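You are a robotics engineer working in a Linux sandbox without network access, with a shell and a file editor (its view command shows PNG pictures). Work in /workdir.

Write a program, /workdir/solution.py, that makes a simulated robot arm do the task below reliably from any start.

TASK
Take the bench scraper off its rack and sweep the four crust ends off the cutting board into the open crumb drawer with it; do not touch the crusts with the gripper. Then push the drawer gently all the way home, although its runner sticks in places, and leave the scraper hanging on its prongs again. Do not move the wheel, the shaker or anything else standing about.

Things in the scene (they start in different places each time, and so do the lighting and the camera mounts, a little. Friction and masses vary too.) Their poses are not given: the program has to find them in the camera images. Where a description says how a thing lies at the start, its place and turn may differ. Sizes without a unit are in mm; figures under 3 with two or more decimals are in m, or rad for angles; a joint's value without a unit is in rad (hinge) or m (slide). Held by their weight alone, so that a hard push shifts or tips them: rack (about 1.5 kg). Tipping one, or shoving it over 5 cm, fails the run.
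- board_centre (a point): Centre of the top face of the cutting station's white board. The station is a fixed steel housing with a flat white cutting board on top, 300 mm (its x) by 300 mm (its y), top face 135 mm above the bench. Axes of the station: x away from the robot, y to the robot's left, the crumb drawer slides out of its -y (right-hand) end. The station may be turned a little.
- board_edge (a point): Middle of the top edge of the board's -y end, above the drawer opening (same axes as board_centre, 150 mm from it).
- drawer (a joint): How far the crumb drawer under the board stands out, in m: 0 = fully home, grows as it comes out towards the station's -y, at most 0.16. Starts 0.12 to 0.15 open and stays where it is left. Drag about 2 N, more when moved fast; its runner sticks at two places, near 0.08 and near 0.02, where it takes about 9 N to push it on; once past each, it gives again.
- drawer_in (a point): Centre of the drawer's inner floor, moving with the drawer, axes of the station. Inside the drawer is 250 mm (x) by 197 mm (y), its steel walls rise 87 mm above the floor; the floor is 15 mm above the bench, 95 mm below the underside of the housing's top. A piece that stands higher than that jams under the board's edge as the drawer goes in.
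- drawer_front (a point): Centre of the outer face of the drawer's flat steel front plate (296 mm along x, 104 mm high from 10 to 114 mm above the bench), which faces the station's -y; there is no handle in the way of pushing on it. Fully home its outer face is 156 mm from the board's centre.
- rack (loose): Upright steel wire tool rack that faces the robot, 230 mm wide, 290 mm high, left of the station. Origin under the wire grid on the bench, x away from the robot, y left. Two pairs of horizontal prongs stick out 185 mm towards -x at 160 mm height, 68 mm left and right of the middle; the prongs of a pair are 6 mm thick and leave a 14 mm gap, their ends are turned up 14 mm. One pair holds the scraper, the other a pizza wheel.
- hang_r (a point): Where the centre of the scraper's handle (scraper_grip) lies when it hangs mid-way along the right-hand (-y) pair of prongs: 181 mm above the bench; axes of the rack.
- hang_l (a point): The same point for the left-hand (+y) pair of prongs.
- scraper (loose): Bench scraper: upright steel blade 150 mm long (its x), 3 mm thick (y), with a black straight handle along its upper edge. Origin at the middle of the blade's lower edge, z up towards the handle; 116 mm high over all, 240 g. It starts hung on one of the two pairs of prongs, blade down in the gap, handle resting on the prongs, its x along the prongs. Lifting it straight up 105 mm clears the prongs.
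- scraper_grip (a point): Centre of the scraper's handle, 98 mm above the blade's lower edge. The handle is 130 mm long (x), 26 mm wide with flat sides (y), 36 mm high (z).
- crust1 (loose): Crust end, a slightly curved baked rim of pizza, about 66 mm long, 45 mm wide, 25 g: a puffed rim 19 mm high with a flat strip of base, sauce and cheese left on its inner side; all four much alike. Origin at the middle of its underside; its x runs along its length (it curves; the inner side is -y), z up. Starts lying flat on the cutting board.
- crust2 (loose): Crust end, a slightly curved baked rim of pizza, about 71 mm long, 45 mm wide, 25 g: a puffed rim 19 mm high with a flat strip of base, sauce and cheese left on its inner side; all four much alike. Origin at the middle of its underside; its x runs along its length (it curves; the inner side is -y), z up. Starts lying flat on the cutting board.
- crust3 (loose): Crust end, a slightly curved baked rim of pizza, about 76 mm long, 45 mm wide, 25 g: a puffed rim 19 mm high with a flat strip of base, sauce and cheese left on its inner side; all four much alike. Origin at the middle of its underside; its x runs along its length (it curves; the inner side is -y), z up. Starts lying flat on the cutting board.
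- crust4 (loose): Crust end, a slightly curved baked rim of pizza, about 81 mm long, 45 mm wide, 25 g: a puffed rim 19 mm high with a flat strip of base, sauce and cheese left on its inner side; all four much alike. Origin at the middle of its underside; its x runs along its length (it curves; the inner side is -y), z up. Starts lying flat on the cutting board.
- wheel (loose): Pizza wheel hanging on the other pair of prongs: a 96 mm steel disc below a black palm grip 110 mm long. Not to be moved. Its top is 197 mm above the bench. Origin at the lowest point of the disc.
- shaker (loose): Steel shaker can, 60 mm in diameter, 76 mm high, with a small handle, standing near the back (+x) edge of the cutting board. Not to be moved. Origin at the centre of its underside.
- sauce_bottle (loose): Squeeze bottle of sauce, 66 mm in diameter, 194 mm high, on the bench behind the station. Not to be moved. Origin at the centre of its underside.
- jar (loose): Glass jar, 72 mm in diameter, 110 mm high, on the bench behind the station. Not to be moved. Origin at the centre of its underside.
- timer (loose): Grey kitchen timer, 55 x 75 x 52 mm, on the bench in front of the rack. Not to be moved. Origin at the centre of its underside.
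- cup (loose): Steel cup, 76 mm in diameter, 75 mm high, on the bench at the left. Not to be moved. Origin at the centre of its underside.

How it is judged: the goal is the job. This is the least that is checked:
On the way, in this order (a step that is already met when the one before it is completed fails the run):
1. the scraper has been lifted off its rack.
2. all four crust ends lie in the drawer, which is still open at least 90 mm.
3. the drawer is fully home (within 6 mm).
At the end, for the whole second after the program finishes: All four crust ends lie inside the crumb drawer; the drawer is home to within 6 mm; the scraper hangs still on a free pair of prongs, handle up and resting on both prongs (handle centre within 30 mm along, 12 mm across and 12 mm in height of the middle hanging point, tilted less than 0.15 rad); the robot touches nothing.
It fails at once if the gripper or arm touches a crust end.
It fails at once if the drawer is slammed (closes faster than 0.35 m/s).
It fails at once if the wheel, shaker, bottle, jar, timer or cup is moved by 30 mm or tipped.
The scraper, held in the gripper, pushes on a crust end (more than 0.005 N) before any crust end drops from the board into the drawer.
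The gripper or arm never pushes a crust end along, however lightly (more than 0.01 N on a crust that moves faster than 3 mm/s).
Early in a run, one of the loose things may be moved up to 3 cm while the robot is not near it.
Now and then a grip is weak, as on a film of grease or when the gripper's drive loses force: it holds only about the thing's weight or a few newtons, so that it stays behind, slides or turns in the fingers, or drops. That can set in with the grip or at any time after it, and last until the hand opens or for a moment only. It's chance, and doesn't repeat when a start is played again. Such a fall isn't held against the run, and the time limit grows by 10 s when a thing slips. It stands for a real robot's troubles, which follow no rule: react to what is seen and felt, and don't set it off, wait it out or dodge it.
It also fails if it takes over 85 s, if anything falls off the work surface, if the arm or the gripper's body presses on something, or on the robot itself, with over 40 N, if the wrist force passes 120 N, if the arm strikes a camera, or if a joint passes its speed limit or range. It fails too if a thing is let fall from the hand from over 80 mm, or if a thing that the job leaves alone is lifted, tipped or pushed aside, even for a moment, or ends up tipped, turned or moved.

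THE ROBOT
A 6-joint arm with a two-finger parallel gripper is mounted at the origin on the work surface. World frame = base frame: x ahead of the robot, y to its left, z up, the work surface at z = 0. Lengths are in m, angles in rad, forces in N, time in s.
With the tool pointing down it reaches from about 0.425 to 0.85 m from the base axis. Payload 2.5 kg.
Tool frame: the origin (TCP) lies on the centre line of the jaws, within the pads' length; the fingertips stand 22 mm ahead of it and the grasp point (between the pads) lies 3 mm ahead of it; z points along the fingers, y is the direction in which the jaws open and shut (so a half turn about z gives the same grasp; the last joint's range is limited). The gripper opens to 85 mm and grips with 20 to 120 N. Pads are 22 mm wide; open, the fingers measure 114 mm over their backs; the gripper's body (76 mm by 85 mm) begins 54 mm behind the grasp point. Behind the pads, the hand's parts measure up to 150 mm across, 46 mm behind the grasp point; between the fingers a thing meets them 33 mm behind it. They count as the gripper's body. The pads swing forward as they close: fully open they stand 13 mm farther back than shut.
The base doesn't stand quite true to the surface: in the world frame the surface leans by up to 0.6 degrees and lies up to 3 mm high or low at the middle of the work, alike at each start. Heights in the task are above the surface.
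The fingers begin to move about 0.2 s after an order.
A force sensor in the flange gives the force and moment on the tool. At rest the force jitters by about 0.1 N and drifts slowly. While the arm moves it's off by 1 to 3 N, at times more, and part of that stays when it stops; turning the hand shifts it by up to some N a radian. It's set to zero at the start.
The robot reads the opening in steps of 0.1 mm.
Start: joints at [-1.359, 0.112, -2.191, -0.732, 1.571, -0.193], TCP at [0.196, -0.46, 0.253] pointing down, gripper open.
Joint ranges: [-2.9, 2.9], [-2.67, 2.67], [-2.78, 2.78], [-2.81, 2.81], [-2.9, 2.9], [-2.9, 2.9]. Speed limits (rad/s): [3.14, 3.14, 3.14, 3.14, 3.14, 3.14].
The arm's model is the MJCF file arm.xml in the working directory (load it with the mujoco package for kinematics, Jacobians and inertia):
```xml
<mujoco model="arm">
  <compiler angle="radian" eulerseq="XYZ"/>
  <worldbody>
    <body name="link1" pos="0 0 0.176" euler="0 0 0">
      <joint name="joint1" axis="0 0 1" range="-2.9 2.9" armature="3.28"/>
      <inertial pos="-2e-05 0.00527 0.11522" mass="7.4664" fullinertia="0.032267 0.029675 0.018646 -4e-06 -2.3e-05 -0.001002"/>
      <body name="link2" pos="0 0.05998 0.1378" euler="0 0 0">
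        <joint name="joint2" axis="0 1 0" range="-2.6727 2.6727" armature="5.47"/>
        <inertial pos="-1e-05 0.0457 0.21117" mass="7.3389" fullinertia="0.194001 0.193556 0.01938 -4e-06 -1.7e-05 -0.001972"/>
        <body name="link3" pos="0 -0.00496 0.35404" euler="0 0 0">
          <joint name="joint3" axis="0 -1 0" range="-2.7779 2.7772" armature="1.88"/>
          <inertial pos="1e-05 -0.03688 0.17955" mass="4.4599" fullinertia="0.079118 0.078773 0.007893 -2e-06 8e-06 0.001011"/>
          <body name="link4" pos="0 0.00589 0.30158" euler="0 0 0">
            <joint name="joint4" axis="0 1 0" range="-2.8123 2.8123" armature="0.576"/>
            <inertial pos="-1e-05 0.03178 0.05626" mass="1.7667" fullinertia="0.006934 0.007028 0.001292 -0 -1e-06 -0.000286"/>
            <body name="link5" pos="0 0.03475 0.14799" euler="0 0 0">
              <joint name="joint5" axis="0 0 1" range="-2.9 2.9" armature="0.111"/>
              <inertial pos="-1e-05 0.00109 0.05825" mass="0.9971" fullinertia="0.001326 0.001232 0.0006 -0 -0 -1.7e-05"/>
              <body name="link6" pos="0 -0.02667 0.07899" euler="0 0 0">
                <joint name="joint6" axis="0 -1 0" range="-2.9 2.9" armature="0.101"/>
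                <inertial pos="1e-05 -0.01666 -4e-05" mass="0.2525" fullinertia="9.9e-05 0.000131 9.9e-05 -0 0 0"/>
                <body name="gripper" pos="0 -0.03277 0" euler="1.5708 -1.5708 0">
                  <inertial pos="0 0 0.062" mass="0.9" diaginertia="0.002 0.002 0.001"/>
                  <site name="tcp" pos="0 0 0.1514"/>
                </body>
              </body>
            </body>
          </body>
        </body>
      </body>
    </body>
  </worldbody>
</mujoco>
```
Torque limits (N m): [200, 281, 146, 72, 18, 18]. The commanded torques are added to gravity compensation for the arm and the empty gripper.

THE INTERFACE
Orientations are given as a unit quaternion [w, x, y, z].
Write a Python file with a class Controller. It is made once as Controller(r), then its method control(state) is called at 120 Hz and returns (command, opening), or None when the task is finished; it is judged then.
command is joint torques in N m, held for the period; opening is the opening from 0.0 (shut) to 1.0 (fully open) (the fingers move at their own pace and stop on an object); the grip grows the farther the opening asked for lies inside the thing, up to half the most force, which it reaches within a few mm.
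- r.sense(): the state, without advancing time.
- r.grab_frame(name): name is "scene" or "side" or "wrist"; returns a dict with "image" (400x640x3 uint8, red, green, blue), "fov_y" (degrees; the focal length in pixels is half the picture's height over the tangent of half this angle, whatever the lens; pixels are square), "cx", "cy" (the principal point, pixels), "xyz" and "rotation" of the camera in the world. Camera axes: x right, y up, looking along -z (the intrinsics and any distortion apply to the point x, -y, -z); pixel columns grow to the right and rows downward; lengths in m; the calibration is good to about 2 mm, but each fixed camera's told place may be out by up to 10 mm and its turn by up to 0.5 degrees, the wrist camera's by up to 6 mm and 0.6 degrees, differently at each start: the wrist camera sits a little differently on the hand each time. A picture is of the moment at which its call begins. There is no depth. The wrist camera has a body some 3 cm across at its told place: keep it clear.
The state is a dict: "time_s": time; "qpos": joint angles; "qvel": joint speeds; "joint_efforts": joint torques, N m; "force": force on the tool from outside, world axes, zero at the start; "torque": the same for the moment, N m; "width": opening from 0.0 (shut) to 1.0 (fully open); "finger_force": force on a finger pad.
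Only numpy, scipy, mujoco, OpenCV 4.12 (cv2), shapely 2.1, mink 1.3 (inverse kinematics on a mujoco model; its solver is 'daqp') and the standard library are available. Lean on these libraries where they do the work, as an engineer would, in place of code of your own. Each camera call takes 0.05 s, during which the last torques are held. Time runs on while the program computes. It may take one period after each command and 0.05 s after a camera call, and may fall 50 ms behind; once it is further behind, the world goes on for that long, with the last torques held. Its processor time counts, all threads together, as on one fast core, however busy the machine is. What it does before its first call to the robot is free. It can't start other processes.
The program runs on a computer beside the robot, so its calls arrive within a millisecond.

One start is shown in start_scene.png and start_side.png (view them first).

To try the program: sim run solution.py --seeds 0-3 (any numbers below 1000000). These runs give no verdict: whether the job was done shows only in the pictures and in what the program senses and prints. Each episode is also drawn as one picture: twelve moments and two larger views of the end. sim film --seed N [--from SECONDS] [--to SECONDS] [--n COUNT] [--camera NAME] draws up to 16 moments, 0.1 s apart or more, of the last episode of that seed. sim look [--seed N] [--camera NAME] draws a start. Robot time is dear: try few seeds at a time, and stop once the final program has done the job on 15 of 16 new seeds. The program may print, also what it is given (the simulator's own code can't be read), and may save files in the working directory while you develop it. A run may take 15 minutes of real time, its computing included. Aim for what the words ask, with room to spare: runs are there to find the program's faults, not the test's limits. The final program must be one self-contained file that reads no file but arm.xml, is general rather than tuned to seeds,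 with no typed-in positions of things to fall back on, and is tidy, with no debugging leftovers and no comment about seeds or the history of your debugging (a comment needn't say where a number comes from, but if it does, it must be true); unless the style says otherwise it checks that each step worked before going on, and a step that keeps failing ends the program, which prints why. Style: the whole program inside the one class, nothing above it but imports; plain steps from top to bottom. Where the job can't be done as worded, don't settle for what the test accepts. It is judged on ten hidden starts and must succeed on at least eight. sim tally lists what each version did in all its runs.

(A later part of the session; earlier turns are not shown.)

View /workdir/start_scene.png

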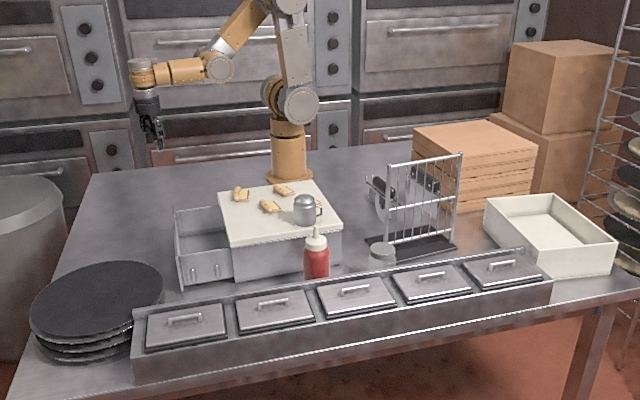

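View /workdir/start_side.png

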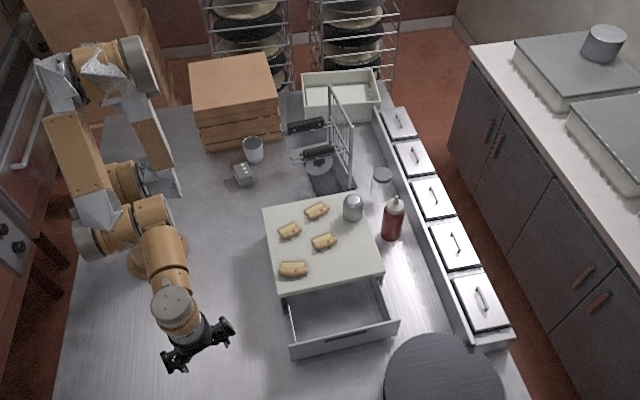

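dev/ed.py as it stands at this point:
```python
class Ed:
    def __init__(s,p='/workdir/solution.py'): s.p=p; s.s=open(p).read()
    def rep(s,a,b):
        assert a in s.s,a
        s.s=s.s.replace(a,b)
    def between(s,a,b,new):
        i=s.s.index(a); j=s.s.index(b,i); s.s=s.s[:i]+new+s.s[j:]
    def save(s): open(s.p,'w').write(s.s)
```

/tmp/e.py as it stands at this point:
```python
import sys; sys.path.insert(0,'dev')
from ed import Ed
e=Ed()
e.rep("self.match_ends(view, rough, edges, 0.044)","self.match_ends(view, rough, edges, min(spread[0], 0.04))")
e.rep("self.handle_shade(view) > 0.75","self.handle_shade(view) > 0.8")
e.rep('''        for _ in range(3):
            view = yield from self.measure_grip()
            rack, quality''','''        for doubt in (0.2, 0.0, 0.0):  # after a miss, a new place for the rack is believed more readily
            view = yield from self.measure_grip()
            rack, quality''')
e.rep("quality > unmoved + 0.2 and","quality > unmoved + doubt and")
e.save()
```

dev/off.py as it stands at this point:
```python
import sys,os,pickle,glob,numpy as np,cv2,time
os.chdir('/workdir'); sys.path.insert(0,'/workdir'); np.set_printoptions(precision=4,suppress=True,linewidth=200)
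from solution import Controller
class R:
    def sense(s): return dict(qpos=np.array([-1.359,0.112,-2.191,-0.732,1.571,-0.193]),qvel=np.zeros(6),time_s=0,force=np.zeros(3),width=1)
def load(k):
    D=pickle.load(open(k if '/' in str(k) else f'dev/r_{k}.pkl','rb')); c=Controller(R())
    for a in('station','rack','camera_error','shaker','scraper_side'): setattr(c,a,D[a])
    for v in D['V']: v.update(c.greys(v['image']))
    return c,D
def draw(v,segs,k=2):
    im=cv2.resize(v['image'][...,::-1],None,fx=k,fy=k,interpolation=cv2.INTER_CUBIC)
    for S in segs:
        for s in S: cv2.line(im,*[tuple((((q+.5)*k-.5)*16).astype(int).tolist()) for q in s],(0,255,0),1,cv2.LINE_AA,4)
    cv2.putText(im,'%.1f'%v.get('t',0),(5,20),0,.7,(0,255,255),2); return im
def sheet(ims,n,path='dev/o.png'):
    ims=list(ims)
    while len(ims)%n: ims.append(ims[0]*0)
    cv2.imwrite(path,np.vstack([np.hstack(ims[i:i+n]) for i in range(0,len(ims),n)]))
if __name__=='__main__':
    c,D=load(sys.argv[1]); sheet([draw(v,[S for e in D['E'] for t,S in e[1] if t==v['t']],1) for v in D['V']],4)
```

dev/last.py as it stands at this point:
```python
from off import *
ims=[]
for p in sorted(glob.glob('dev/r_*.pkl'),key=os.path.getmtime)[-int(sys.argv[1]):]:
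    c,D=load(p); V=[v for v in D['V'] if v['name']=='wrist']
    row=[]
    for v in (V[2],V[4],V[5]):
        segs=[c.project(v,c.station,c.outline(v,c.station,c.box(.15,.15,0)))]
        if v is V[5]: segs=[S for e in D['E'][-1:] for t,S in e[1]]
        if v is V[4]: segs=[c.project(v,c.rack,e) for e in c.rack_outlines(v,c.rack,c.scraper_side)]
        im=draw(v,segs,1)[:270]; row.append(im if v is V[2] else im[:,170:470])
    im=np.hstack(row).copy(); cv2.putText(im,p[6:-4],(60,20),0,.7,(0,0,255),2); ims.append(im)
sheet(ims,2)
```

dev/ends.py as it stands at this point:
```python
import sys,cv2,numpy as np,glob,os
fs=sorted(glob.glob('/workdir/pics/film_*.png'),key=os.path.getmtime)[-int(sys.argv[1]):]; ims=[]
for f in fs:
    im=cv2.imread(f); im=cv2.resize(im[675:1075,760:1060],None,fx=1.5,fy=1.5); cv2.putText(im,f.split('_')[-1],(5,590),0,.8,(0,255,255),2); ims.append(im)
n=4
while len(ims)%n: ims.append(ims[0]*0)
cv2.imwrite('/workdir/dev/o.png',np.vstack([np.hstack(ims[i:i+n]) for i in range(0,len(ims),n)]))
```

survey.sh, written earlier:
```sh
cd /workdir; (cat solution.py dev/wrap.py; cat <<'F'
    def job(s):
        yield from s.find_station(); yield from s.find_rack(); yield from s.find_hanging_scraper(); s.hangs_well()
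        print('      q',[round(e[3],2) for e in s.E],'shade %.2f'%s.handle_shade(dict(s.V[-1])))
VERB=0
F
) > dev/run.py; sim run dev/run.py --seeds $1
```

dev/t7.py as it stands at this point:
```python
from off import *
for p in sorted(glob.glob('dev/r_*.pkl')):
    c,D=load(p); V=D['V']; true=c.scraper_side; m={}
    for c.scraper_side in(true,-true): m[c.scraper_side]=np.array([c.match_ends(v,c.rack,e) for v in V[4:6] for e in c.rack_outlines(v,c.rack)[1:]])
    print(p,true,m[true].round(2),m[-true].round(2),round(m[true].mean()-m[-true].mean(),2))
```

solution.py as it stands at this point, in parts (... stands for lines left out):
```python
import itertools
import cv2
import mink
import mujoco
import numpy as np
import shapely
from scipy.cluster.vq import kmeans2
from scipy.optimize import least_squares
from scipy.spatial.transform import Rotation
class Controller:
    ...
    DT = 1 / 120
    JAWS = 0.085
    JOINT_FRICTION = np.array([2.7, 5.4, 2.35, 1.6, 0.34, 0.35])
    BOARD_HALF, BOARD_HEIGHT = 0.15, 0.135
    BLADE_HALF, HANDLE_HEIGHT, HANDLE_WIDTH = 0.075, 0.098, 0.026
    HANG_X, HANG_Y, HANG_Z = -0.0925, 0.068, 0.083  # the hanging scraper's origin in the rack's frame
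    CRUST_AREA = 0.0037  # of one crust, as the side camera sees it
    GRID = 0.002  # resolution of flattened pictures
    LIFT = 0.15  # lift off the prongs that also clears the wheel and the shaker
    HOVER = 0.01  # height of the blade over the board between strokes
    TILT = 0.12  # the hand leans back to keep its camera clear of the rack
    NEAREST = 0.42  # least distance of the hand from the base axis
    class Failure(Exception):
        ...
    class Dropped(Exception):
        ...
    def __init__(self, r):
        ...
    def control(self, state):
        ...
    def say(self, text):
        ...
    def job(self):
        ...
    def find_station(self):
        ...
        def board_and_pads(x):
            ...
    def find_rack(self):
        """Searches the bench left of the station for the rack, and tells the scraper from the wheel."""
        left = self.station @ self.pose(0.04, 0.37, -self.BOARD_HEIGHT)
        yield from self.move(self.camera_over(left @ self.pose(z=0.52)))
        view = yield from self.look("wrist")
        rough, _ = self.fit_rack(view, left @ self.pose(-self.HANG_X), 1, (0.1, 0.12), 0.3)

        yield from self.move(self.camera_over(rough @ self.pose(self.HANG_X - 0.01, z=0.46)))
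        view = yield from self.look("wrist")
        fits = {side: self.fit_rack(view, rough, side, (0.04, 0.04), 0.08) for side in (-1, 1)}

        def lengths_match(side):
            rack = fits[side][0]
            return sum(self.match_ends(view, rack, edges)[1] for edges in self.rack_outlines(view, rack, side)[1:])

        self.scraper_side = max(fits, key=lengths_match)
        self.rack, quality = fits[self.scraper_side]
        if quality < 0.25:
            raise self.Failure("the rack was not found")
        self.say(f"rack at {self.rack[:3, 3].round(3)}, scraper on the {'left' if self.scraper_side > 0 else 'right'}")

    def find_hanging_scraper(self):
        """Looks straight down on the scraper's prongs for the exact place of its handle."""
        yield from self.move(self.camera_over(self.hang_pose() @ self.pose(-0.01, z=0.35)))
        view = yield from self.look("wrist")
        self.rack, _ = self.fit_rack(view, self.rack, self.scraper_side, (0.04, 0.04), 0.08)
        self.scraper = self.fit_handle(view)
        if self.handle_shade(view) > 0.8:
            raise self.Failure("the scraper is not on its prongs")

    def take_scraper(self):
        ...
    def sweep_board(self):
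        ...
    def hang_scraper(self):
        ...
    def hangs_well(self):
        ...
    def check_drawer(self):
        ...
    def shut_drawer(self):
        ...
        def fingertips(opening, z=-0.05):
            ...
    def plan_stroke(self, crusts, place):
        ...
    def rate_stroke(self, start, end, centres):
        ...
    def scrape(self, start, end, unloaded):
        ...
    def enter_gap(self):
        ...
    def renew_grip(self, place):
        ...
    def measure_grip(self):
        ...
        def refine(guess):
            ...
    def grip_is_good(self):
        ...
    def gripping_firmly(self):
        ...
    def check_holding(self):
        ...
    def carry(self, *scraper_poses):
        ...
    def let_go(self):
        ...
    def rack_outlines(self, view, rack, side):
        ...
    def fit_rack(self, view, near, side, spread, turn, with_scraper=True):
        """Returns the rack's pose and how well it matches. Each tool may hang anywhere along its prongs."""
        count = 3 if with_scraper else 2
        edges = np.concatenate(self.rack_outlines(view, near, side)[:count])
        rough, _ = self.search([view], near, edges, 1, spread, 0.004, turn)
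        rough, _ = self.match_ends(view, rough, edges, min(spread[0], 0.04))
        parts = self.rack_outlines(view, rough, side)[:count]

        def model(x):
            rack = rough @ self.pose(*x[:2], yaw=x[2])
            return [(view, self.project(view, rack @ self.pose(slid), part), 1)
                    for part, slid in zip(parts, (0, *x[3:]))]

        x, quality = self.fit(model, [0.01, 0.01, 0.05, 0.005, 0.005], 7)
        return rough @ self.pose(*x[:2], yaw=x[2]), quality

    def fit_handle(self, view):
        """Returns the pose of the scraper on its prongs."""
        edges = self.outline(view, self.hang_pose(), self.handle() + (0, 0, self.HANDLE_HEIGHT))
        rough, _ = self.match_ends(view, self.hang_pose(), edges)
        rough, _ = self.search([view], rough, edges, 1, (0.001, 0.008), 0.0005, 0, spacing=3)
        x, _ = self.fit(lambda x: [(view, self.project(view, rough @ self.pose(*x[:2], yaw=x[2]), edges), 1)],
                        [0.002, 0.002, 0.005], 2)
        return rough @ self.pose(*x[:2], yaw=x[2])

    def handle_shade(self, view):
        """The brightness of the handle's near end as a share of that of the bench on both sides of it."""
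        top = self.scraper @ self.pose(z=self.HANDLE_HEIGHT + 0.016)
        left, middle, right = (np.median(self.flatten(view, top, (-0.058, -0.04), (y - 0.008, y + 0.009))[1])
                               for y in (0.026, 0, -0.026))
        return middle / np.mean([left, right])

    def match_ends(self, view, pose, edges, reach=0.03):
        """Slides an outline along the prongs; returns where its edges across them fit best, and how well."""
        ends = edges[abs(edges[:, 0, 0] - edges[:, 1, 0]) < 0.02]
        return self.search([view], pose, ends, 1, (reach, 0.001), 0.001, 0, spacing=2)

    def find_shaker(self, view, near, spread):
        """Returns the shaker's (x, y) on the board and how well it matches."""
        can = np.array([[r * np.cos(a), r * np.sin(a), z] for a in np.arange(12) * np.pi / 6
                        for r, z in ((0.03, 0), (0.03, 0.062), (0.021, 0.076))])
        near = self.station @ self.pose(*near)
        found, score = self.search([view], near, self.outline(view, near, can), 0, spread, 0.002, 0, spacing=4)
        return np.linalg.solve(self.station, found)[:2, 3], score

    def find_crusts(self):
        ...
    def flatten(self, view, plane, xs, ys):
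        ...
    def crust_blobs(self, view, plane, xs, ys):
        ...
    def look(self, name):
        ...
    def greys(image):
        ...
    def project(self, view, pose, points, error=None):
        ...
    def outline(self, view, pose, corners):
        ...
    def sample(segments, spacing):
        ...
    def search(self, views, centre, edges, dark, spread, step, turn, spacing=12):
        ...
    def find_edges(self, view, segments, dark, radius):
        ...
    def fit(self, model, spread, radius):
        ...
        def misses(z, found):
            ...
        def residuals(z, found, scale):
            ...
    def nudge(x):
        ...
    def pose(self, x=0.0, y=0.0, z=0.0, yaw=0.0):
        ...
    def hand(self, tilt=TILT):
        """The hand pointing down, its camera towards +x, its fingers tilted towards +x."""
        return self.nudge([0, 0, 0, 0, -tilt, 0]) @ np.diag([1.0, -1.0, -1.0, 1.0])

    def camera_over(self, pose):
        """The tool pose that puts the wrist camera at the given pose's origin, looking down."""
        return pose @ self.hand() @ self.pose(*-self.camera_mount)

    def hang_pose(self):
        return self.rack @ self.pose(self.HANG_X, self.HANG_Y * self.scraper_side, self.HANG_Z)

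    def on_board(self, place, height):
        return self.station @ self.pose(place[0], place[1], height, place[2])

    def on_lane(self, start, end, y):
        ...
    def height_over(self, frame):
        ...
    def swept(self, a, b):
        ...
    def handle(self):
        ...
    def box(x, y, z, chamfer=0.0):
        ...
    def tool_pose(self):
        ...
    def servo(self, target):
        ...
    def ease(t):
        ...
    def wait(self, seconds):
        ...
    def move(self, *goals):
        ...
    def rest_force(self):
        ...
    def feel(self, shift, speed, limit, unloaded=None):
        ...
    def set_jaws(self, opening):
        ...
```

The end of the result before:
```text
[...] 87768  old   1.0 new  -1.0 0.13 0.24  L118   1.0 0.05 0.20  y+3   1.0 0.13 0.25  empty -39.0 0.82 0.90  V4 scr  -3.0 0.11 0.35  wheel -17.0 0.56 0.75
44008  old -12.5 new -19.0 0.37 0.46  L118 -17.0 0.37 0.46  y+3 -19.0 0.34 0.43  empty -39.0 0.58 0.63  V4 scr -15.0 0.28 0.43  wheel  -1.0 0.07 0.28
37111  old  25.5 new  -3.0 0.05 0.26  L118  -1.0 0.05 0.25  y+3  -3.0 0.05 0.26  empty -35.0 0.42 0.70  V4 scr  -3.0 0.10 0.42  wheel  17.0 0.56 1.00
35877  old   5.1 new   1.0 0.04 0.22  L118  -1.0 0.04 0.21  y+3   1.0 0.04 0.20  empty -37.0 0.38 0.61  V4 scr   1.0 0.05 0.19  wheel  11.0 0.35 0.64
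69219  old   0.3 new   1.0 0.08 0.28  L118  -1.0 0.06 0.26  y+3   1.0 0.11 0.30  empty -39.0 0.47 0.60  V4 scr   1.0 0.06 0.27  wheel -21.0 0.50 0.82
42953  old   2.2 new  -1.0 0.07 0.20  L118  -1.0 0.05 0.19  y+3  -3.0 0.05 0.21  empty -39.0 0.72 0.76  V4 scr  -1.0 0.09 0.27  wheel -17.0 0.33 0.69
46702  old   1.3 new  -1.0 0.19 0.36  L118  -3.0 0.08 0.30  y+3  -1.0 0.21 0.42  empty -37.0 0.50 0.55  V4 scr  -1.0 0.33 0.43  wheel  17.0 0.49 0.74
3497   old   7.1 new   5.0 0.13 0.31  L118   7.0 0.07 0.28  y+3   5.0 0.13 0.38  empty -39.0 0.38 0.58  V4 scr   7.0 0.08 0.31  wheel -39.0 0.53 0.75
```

```bash
cd /workdir; cp solution.py dev/s_keep2.py; cat > /tmp/e.py <<'E'
import sys; sys.path.insert(0,'dev')
from ed import Ed
e=Ed()
e.between('''        fits = {side: self.fit_rack(view, rough''','''        self.say(f"rack at''','''        self.rack, quality = self.fit_rack(view, rough, 1, (0.04, 0.04), 0.08)
        if quality < 0.25:
            raise self.Failure("the rack was not found")
        self.scraper_side = min((-1, 1), key=lambda side: self.smooth_stretch(view, self.hang_pose(side))[1])
''')
e.rep('''        if self.handle_shade(view) > 0.8:''','''        if self.smooth_stretch(view, self.scraper)[1] > 0.13:''')
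e.rep('''        rough, _ = self.match_ends(view, rough, edges, min(spread[0], 0.04))
''','''        ends = edges[abs(edges[:, 0, 0] - edges[:, 1, 0]) < 0.02]  # only these few tell the place along the prongs
        rough, _ = self.search([view], rough, ends, 1, (min(spread[0], 0.04), 0.001), 0.001, 0, spacing=2)
''')
e.rep('''        rough, _ = self.match_ends(view, self.hang_pose(), edges)
''','''        rough, _ = self.smooth_stretch(view, self.hang_pose())
''')
e.between('''    def handle_shade(''','''    def find_shaker(''','''    def smooth_stretch(self, view, pose):
        """Finds the evenest stretch along the prongs that fits on the scraper's handle but not on the wheel's grip.

        Returns the pose moved to its middle, and the largest step of brightness within it.
        """
        length = 0.118
        grid, colour = self.flatten(view, pose @ self.pose(z=self.HANDLE_HEIGHT + 0.016), (-0.1, 0.1), (-0.008, 0.009))
        steps = abs(np.diff(np.log(colour.sum(2)), axis=1)).mean(0)
        stretches = np.lib.stride_tricks.sliding_window_view(steps, round(length / self.GRID))
        best = (stretches ** 2).sum(1).argmin()
        return pose @ self.pose(grid[0, best, 0] + length / 2), stretches[best].max()

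''')
e.rep('''    def hang_pose(self):
        return self.rack @ self.pose(self.HANG_X, self.HANG_Y * self.scraper_side, self.HANG_Z)''','''    def hang_pose(self, side=None):
        return self.rack @ self.pose(self.HANG_X, self.HANG_Y * (side or self.scraper_side), self.HANG_Z)''')
e.save()
E
python /tmp/e.py; cat > dev/t28.py <<'E'
from off import *
ims=[]
for p in sorted(glob.glob('dev/r_*.pkl'),key=os.path.getmtime):
    c,D=load(p); V=[v for v in D['V'] if v['name']=='wrist']
    if '44008' in p: c.scraper_side=-1
    true=c.scraper_side; left=c.station@c.pose(.04,.37,-.135); old=c.rack
    r,q0=c.fit_rack(V[3],left@c.pose(.0925),1,(.1,.12),.3); c.rack,q=c.fit_rack(V[4],r,1,(.04,.04),.08)
    s=f'{p[6:-4]:6} d {(np.linalg.solve(old,c.rack)[:2,3]*1e3).round()} q {q:.2f} scr %.2f wheel %.2f'%tuple(c.smooth_stretch(V[4],c.hang_pose(k))[1] for k in(true,-true))
    for v in [V[5]]+[v for v in V[6:] if abs(v['tool'][:3,3]-V[5]['tool'][:3,3]).max()<.01][:1]:
        c.rack,_=c.fit_rack(v,c.rack,true,(.04,.04),.08); c.scraper=c.fit_handle(v); o=np.linalg.solve(c.hang_pose(),c.scraper)
        s+=f' | off {(o[:2,3]*1e3).round(1)} step {c.smooth_stretch(v,c.scraper)[1]:.2f} empty {c.smooth_stretch(v,c.scraper@c.pose(0,-.05*true))[1]:.2f}'
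        c.GRID=.0005; im=np.clip((c.flatten(v,c.scraper@c.pose(z=.112),(-.11,.11),(-.025,.025))[1]-20)*1.4,0,255).astype(np.uint8)[...,::-1].copy(); c.GRID=.002
        cv2.rectangle(im,(int((.11-.065)/.0005),24),(int((.11+.065)/.0005),76),(0,255,0),1); cv2.putText(im,p[6:-4],(150,15),0,.5,(0,255,255),1); ims.append(im)
    print(s)
sheet(ims,4)
E
python dev/t28.py; awk 'length>120' solution.py
```

View /workdir/dev/o.png

```text
29672  d [-0. -3.] q 0.48 scr 0.05 wheel 0.57 | off [ 0.5 -0.6] step 0.06 empty 0.28
98821  d [3. 1.] q 0.36 scr 0.05 wheel 0.40 | off [8.1 0. ] step 0.07 empty 0.46
472    d [-0.  1.] q 0.40 scr 0.04 wheel 0.54 | off [1. 0.] step 0.05 empty 0.68 | off [1.1 0.3] step 0.06 empty 0.68
96323  d [ 0. -2.] q 0.49 scr 0.04 wheel 0.25 | off [ 0.1 -0.2] step 0.06 empty 0.16
94880  d [-0.  1.] q 0.41 scr 0.04 wheel 0.49 | off [-1.1  0. ] step 0.05 empty 0.23 | off [ 0.8 -0. ] step 0.05 empty 0.25
68723  d [0. 2.] q 0.52 scr 0.05 wheel 0.45 | off [-1.6  0.2] step 0.06 empty 0.35 | off [-0.2  0.3] step 0.05 empty 0.40
4850   d [ 0. -3.] q 0.48 scr 0.08 wheel 0.50 | off [ 2.  -0.5] step 0.05 empty 0.30 | off [ 0.6 -0.2] step 0.05 empty 0.35
84554  d [-0.  3.] q 0.38 scr 0.05 wheel 0.42 | off [-2.5  0. ] step 0.05 empty 0.32 | off [-4.  -0.1] step 0.05 empty 0.31
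22836  d [-0.  2.] q 0.43 scr 0.03 wheel 0.40 | off [-5.4  0.2] step 0.05 empty 0.48 | off [-0.  1.] step 0.04 empty 0.45
49897  d [ 0. -3.] q 0.44 scr 0.05 wheel 0.39 | off [ 1.6 -0.5] step 0.05 empty 0.35 | off [-0.1  0. ] step 0.06 empty 0.40
32731  d [0. 3.] q 0.54 scr 0.06 wheel 0.53 | off [-3.5 -0. ] step 0.07 empty 0.75 | off [-4.7 -1.9] step 0.06 empty 0.85
4095   d [0. 2.] q 0.52 scr 0.04 wheel 0.34 | off [-0.6  0.7] step 0.05 empty 0.56 | off [0.5 0.2] step 0.05 empty 0.75
59181  d [-0. -5.] q 0.53 scr 0.07 wheel 0.49 | off [0.  0.1] step 0.05 empty 0.70 | off [-1.4  0.1] step 0.07 empty 0.85
31700  d [-0.  1.] q 0.50 scr 0.07 wheel 0.34 | off [0.6 0.1] step 0.04 empty 0.53 | off [-0.   0.1] step 0.05 empty 0.37
73268  d [-5.  1.] q 0.55 scr 0.05 wheel 0.45 | off [-0.3  0.4] step 0.05 empty 0.48 | off [-0.1  0.3] step 0.06 empty 0.45
87768  d [-0. -4.] q 0.45 scr 0.05 wheel 0.33 | off [-2.8 -0.1] step 0.04 empty 0.42 | off [ 1.  -0.3] step 0.04 empty 0.56
44008  d [-1. -1.] q 0.40 scr 0.07 wheel 0.31 | off [-0.7 -0.2] step 0.10 empty 0.32
37111  d [-0. -0.] q 0.36 scr 0.09 wheel 0.57 | off [-4.3 -0. ] step 0.05 empty 0.71
35877  d [ 0. -0.] q 0.47 scr 0.04 wheel 0.35 | off [-0.6  0. ] step 0.05 empty 0.43
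69219  d [-0. -1.] q 0.40 scr 0.06 wheel 0.50 | off [ 0.3 -0.1] step 0.05 empty 0.45
42953  d [0. 2.] q 0.47 scr 0.05 wheel 0.34 | off [-2.4  0.4] step 0.04 empty 0.78
46702  d [-1.  3.] q 0.51 scr 0.05 wheel 0.52 | off [-3.   0.2] step 0.08 empty 0.54
3497   d [4. 1.] q 0.51 scr 0.07 wheel 0.57 | off [7.1 0.3] step 0.13 empty 0.49
```

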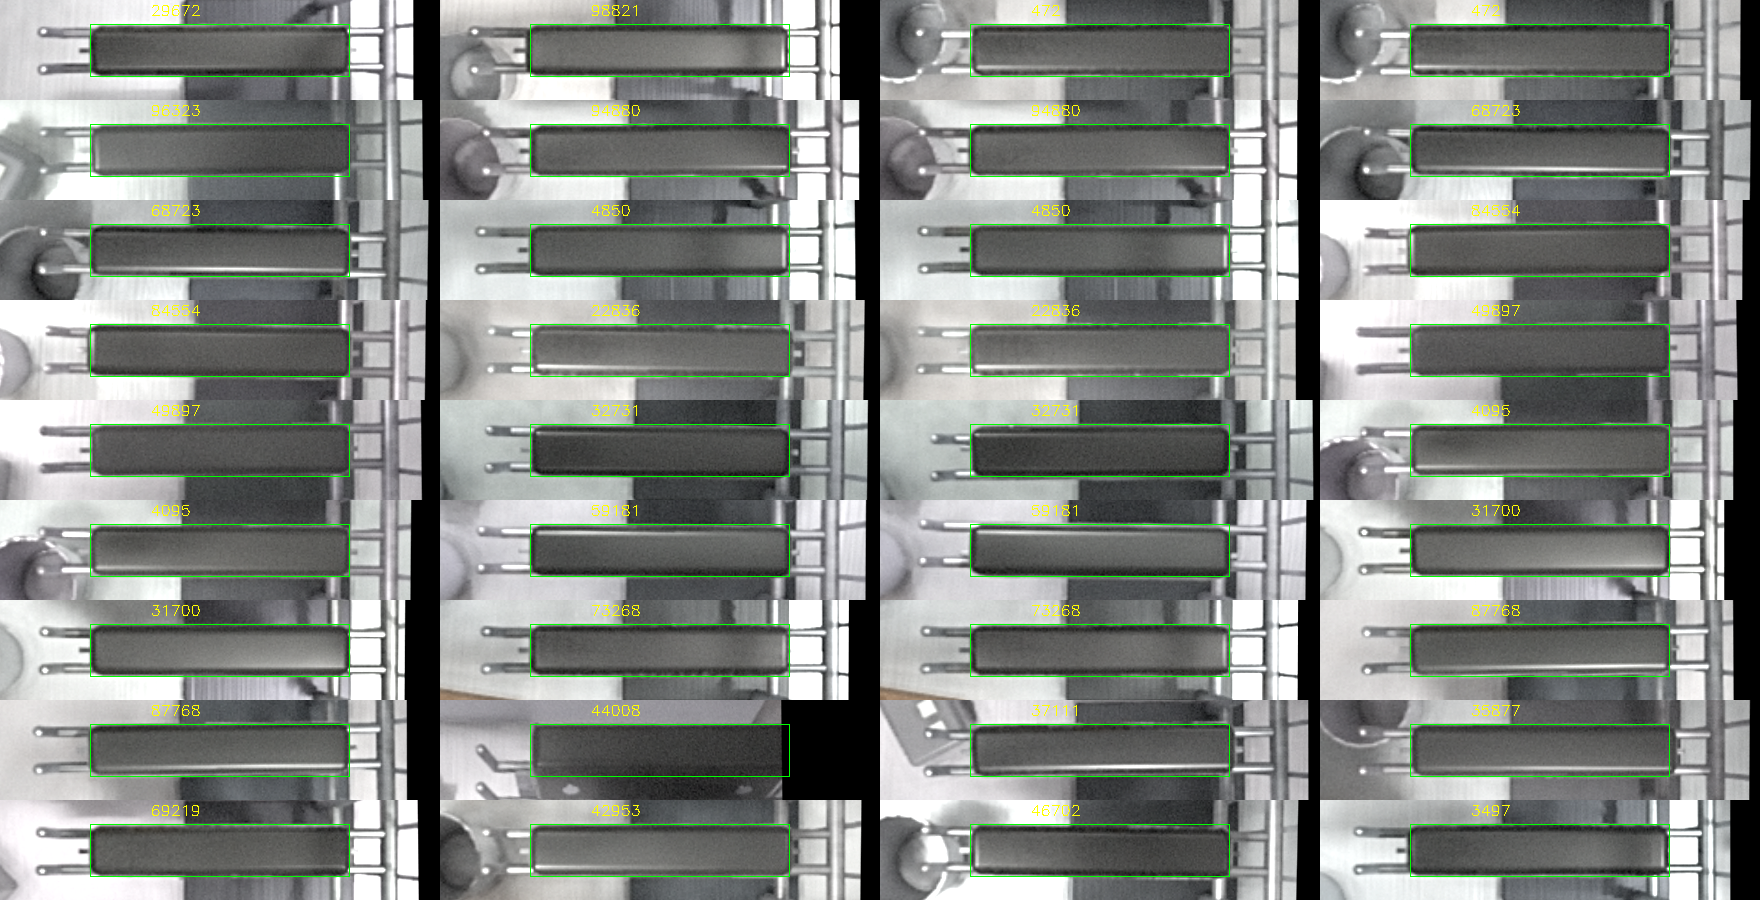

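```bash
cd /workdir; sed -i 's/length = 0.118/length = 0.116/; s/self.scraper)\[1\] > 0.13/self.scraper)[1] > 0.15/' solution.py; python dev/t28.py | python -c "
import sys,re
t=sys.stdin.read()
for k in('scr','wheel','step','empty'):
    a=sorted(map(float,re.findall(k+r' ([\d.]+)',t))); print(k,a[:3],a[-3:])"
sed -i "s/'shade %.2f'%s.handle_shade(dict(s.V\[-1\]))/'step %.2f'%s.smooth_stretch(s.V[-1],s.scraper)[1],['%.2f'%s.smooth_stretch(s.V[-2],s.hang_pose(k))[1] for k in(1,-1)]/; s/round(e\[3\],2)/round(float(e[3]),2)/" dev/survey.sh
bash dev/survey.sh 3006-3013 | grep -v "drawn\|peaks\|printed\|lean\|done\|blobs"; python dev/last.py 8
```

View /workdir/dev/o.png

```text
scr [0.03, 0.04, 0.04] [0.07, 0.08, 0.09]
wheel [0.25, 0.31, 0.33] [0.57, 0.57, 0.57]
step [0.04, 0.04, 0.04] [0.08, 0.09, 0.1]
empty [0.16, 0.22, 0.23] [0.83, 0.85, 0.85]
seed 3006: ran (9.68 s, 0.53 s of it while the program computed)
      3.8 s  station at [ 0.537 -0.127  0.129], shaker on it at [0.111 0.048]
      7.2 s  rack at [ 0.674  0.256 -0.001], scraper on the left
      8.3 s  the scraper hangs [-1.  -0.4] mm from the middle of its prongs
          q [0.9, 0.86, 0.44, 0.51, 0.49, 0.56] step 0.07 ['0.05', '0.52']
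    saved 4197
seed 3007: ran (9.66 s, 0.49 s of it while the program computed)
      3.9 s  station at [ 0.53  -0.082  0.129], shaker on it at [0.113 0.026]
      7.1 s  rack at [ 0.66   0.266 -0.003], scraper on the right
      8.3 s  the scraper hangs [ 1.3 -0. ] mm from the middle of its prongs
          q [0.84, 0.68, 0.43, 0.47, 0.49, 0.65] step 0.05 ['0.33', '0.04']
    saved 99315
seed 3008: ran (9.69 s, 0.43 s of it while the program computed)
      3.9 s  station at [ 0.547 -0.036  0.129], shaker on it at [0.109 0.06 ]
      7.2 s  rack at [ 0.659  0.315 -0.004], scraper on the left
      8.3 s  the scraper hangs [-2.5  0.2] mm from the middle of its prongs
          q [0.89, 0.91, 0.62, 0.55, 0.42, 0.61] step 0.03 ['0.04', '0.35']
    saved 88509
seed 3009: ran (9.79 s, 0.44 s of it while the program computed)
      3.9 s  station at [ 0.544 -0.093  0.129], shaker on it at [0.115 0.006]
      7.3 s  rack at [ 0.66   0.318 -0.003], scraper on the left
      8.4 s  the scraper hangs [1.1 0.2] mm from the middle of its prongs
          q [0.91, 0.75, 0.48, 0.57, 0.38, 0.6] step 0.05 ['0.06', '0.56']
    saved 51038
seed 3010: ran (9.66 s, 0.44 s of it while the program computed)
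      3.9 s  station at [ 0.51  -0.084  0.129], shaker on it at [ 0.113 -0.002]
      7.1 s  rack at [ 0.652  0.288 -0.004], scraper on the right
      8.3 s  the scraper hangs [ 1.3 -1.6] mm from the middle of its prongs
          q [0.93, 0.95, 0.54, 0.46, 0.39, 0.4] step 0.06 ['0.36', '0.05']
    saved 68804
seed 3011: ran (9.75 s, 0.47 s of it while the program computed)
      3.9 s  station at [ 0.552 -0.097  0.129], shaker on it at [0.113 0.038]
      7.2 s  rack at [ 0.672  0.24  -0.003], scraper on the left
      8.4 s  the scraper hangs [ 0.1 -0.3] mm from the middle of its prongs
          q [0.9, 0.95, 0.58, 0.49, 0.5, 0.64] step 0.07 ['0.06', '0.47']
    saved 1578
seed 3012: ran (9.69 s, 0.46 s of it while the program computed)
      3.9 s  station at [ 0.527 -0.095  0.129], shaker on it at [0.115 0.054]
      7.2 s  rack at [ 0.675  0.303 -0.003], scraper on the left
      8.3 s  the scraper hangs [1.1 0.2] mm from the middle of its prongs
          q [0.9, 0.96, 0.56, 0.46, 0.35, 0.61] step 0.08 ['0.05', '0.34']
    saved 6546
seed 3013: ran (9.61 s, 0.46 s of it while the program computed)
      3.9 s  station at [ 0.526 -0.117  0.129], shaker on it at [0.113 0.01 ]
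      7.1 s  rack at [ 0.673  0.252 -0.001], scraper on the left
      8.3 s  the scraper hangs [-2.3 -0.3] mm from the middle of its prongs
          q [0.9, 0.71, 0.38, 0.51, 0.49, 0.53] step 0.04 ['0.06', '0.32']
    saved 35080
8 run
```

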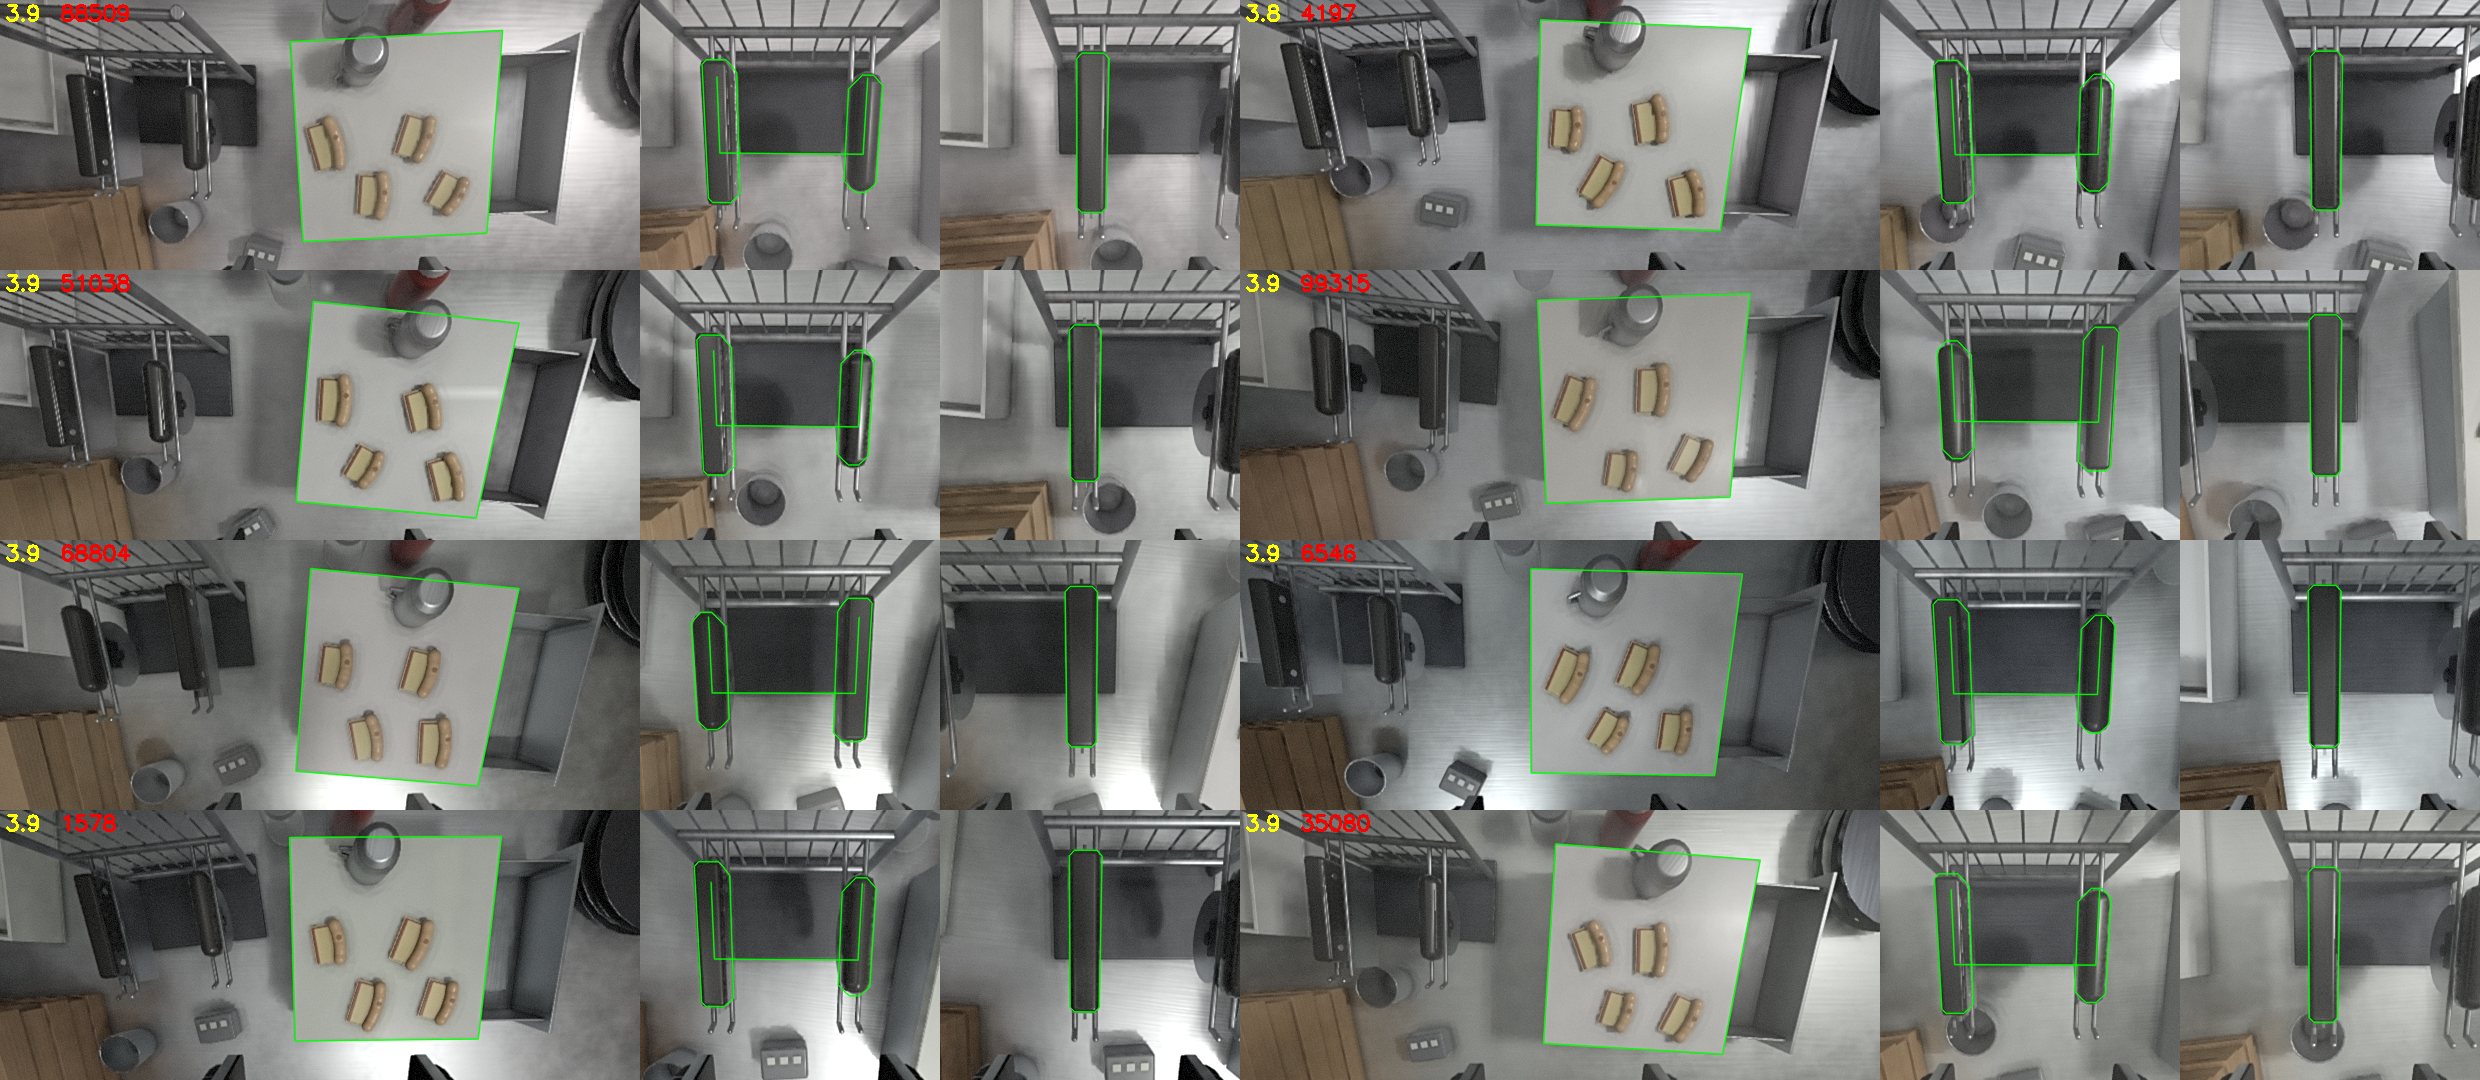

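```bash
cd /workdir; grep -n "match_ends\|handle_shade" solution.py; md5sum solution.py; sim run solution.py --seeds 4000-4003 | grep -v "drawn\|printed"; python dev/ends.py 4
```

View /workdir/dev/o.png

```text
2bfc35f7acb536ac6adb05625d9259b4  solution.py
seed 4000: ran (47.49 s, 0.4 s of it while the program computed)
  peaks (forces smoothed over 0.04 s; joint_speed as a share of its limit): {'wrist_N': 20.83, 'joint_speed': 0.53}
      3.8 s  station at [ 0.511 -0.111  0.129], shaker on it at [0.113 0.048]
      7.0 s  rack at [ 0.639  0.216 -0.004], scraper on the left
     11.1 s  scraper in hand
     11.3 s  4 on the board; sweeping from [-0.05   0.146  0.   ] to [-0.03  -0.147  0.   ]
     21.7 s  board clear
     31.5 s  the scraper hangs [-1.6  0.1] mm from the middle of its prongs
     45.0 s  drawer home, its stop felt 0.2 mm from where it was expected
     46.2 s  done
seed 4001: ran (46.96 s, 0.42 s of it while the program computed)
  peaks (forces smoothed over 0.04 s; joint_speed as a share of its limit): {'wrist_N': 20.53, 'joint_speed': 0.51}
      3.9 s  station at [ 0.533 -0.116  0.129], shaker on it at [0.115 0.012]
      7.2 s  rack at [ 0.668  0.254 -0.004], scraper on the right
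     11.2 s  scraper in hand
     11.4 s  4 on the board; sweeping from [-0.04   0.126  0.   ] to [-0.04  -0.147  0.   ]
     21.4 s  board clear
     31.1 s  the scraper hangs [-0.1 -0.5] mm from the middle of its prongs
     44.4 s  drawer home, its stop felt 0.2 mm from where it was expected
     45.7 s  done
seed 4002: ran (5.51 s, 0.24 s of it while the program computed)
  peaks (forces smoothed over 0.04 s; joint_speed as a share of its limit): {'wrist_N': 1.34, 'joint_speed': 0.39}
      3.9 s  giving up: the cutting board was not found
seed 4003: ran (55.49 s, 0.42 s of it while the program computed)
  peaks (forces smoothed over 0.04 s; joint_speed as a share of its limit): {'wrist_N': 20.42, 'joint_speed': 0.52}
      3.9 s  station at [ 0.526 -0.095  0.128], shaker on it at [0.109 0.036]
      7.1 s  rack at [ 0.671  0.3   -0.003], scraper on the left
     11.2 s  scraper in hand
     11.4 s  4 on the board; sweeping from [-0.08   0.142  0.   ] to [-0.02  -0.147  0.   ]
     21.8 s  1 on the board; sweeping from [0.005 0.108 0.   ] to [-0.055 -0.147  0.   ]
     29.4 s  board clear
     39.3 s  the scraper hangs [0.9 1.1] mm from the middle of its prongs
     53.0 s  drawer home, its stop felt -1.3 mm from where it was expected
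     54.2 s  done
4 run
```

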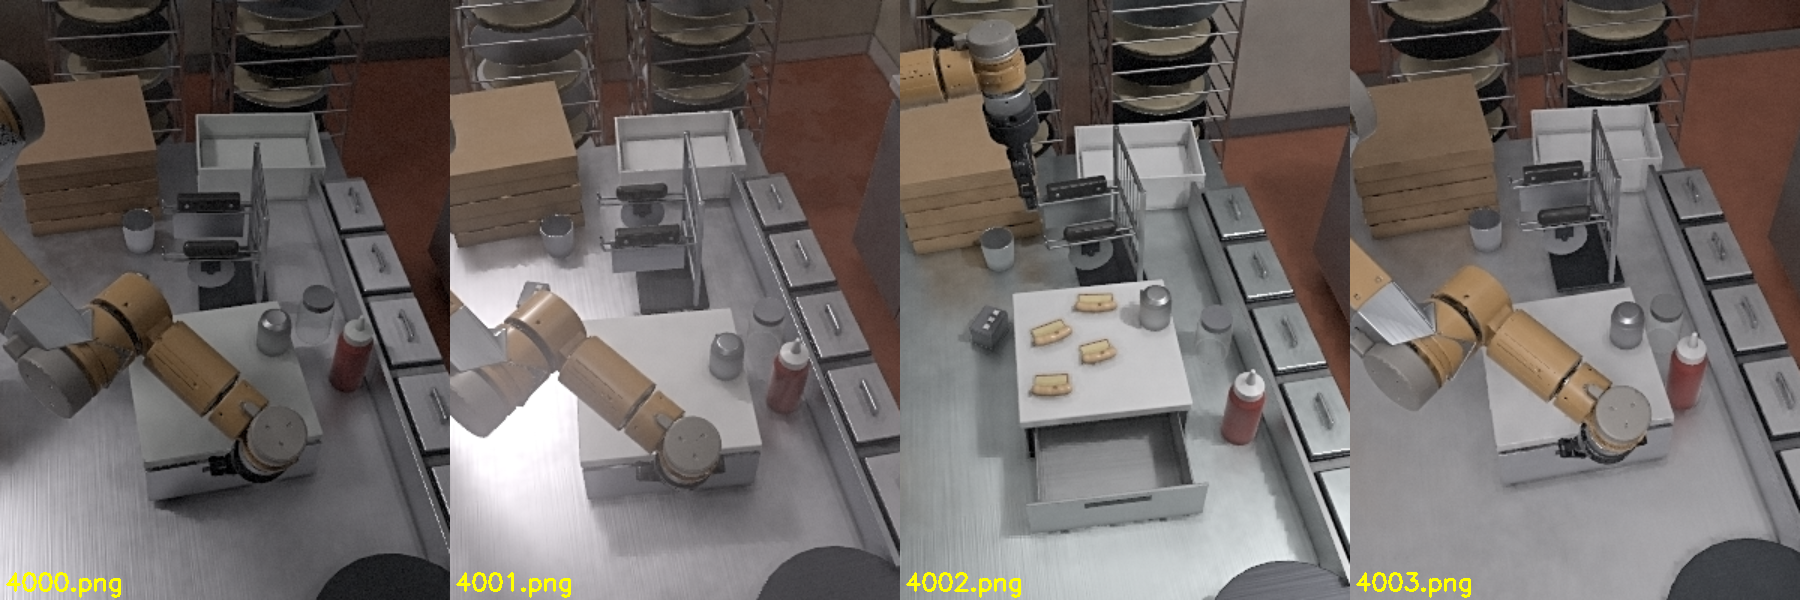

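```bash
cd /workdir; sed -i 's/^VERB=0/VERB=1/' dev/survey.sh; bash dev/survey.sh 4002 | grep -v drawn; python - <<'E'
import sys; sys.path.insert(0,'dev')
from off import *
p=max(glob.glob('dev/r_*.pkl'),key=os.path.getmtime); c,D=load(p)
sheet([draw(v,[S for e in D['E'] for t,S in e[1] if t==v['t']],2) for v in D['V'][2:4]],2)
E
```

View /workdir/dev/o.png

```text
seed 4002: ran (5.48 s, 0.22 s of it while the program computed)
  peaks (forces smoothed over 0.04 s; joint_speed as a share of its limit): {'wrist_N': 1.33, 'joint_speed': 0.39}
  printed:
          blobs [(3.7, [413, -104]), (3.6, [503, -45]), (4.2, [426, 14]), (4.5, [519, 73]), (11.9, [399, 273])]
          fit t=3.9 q=0.51 cpu=0.08 [1.3, 1.5, -0.6, 19.9, 10.2, -5.8, 12.3, -15.4, -2.2, -6.2, 8.3, -8.9]
      3.9 s  giving up: the cutting board was not found
    saved 8450
1 run
```

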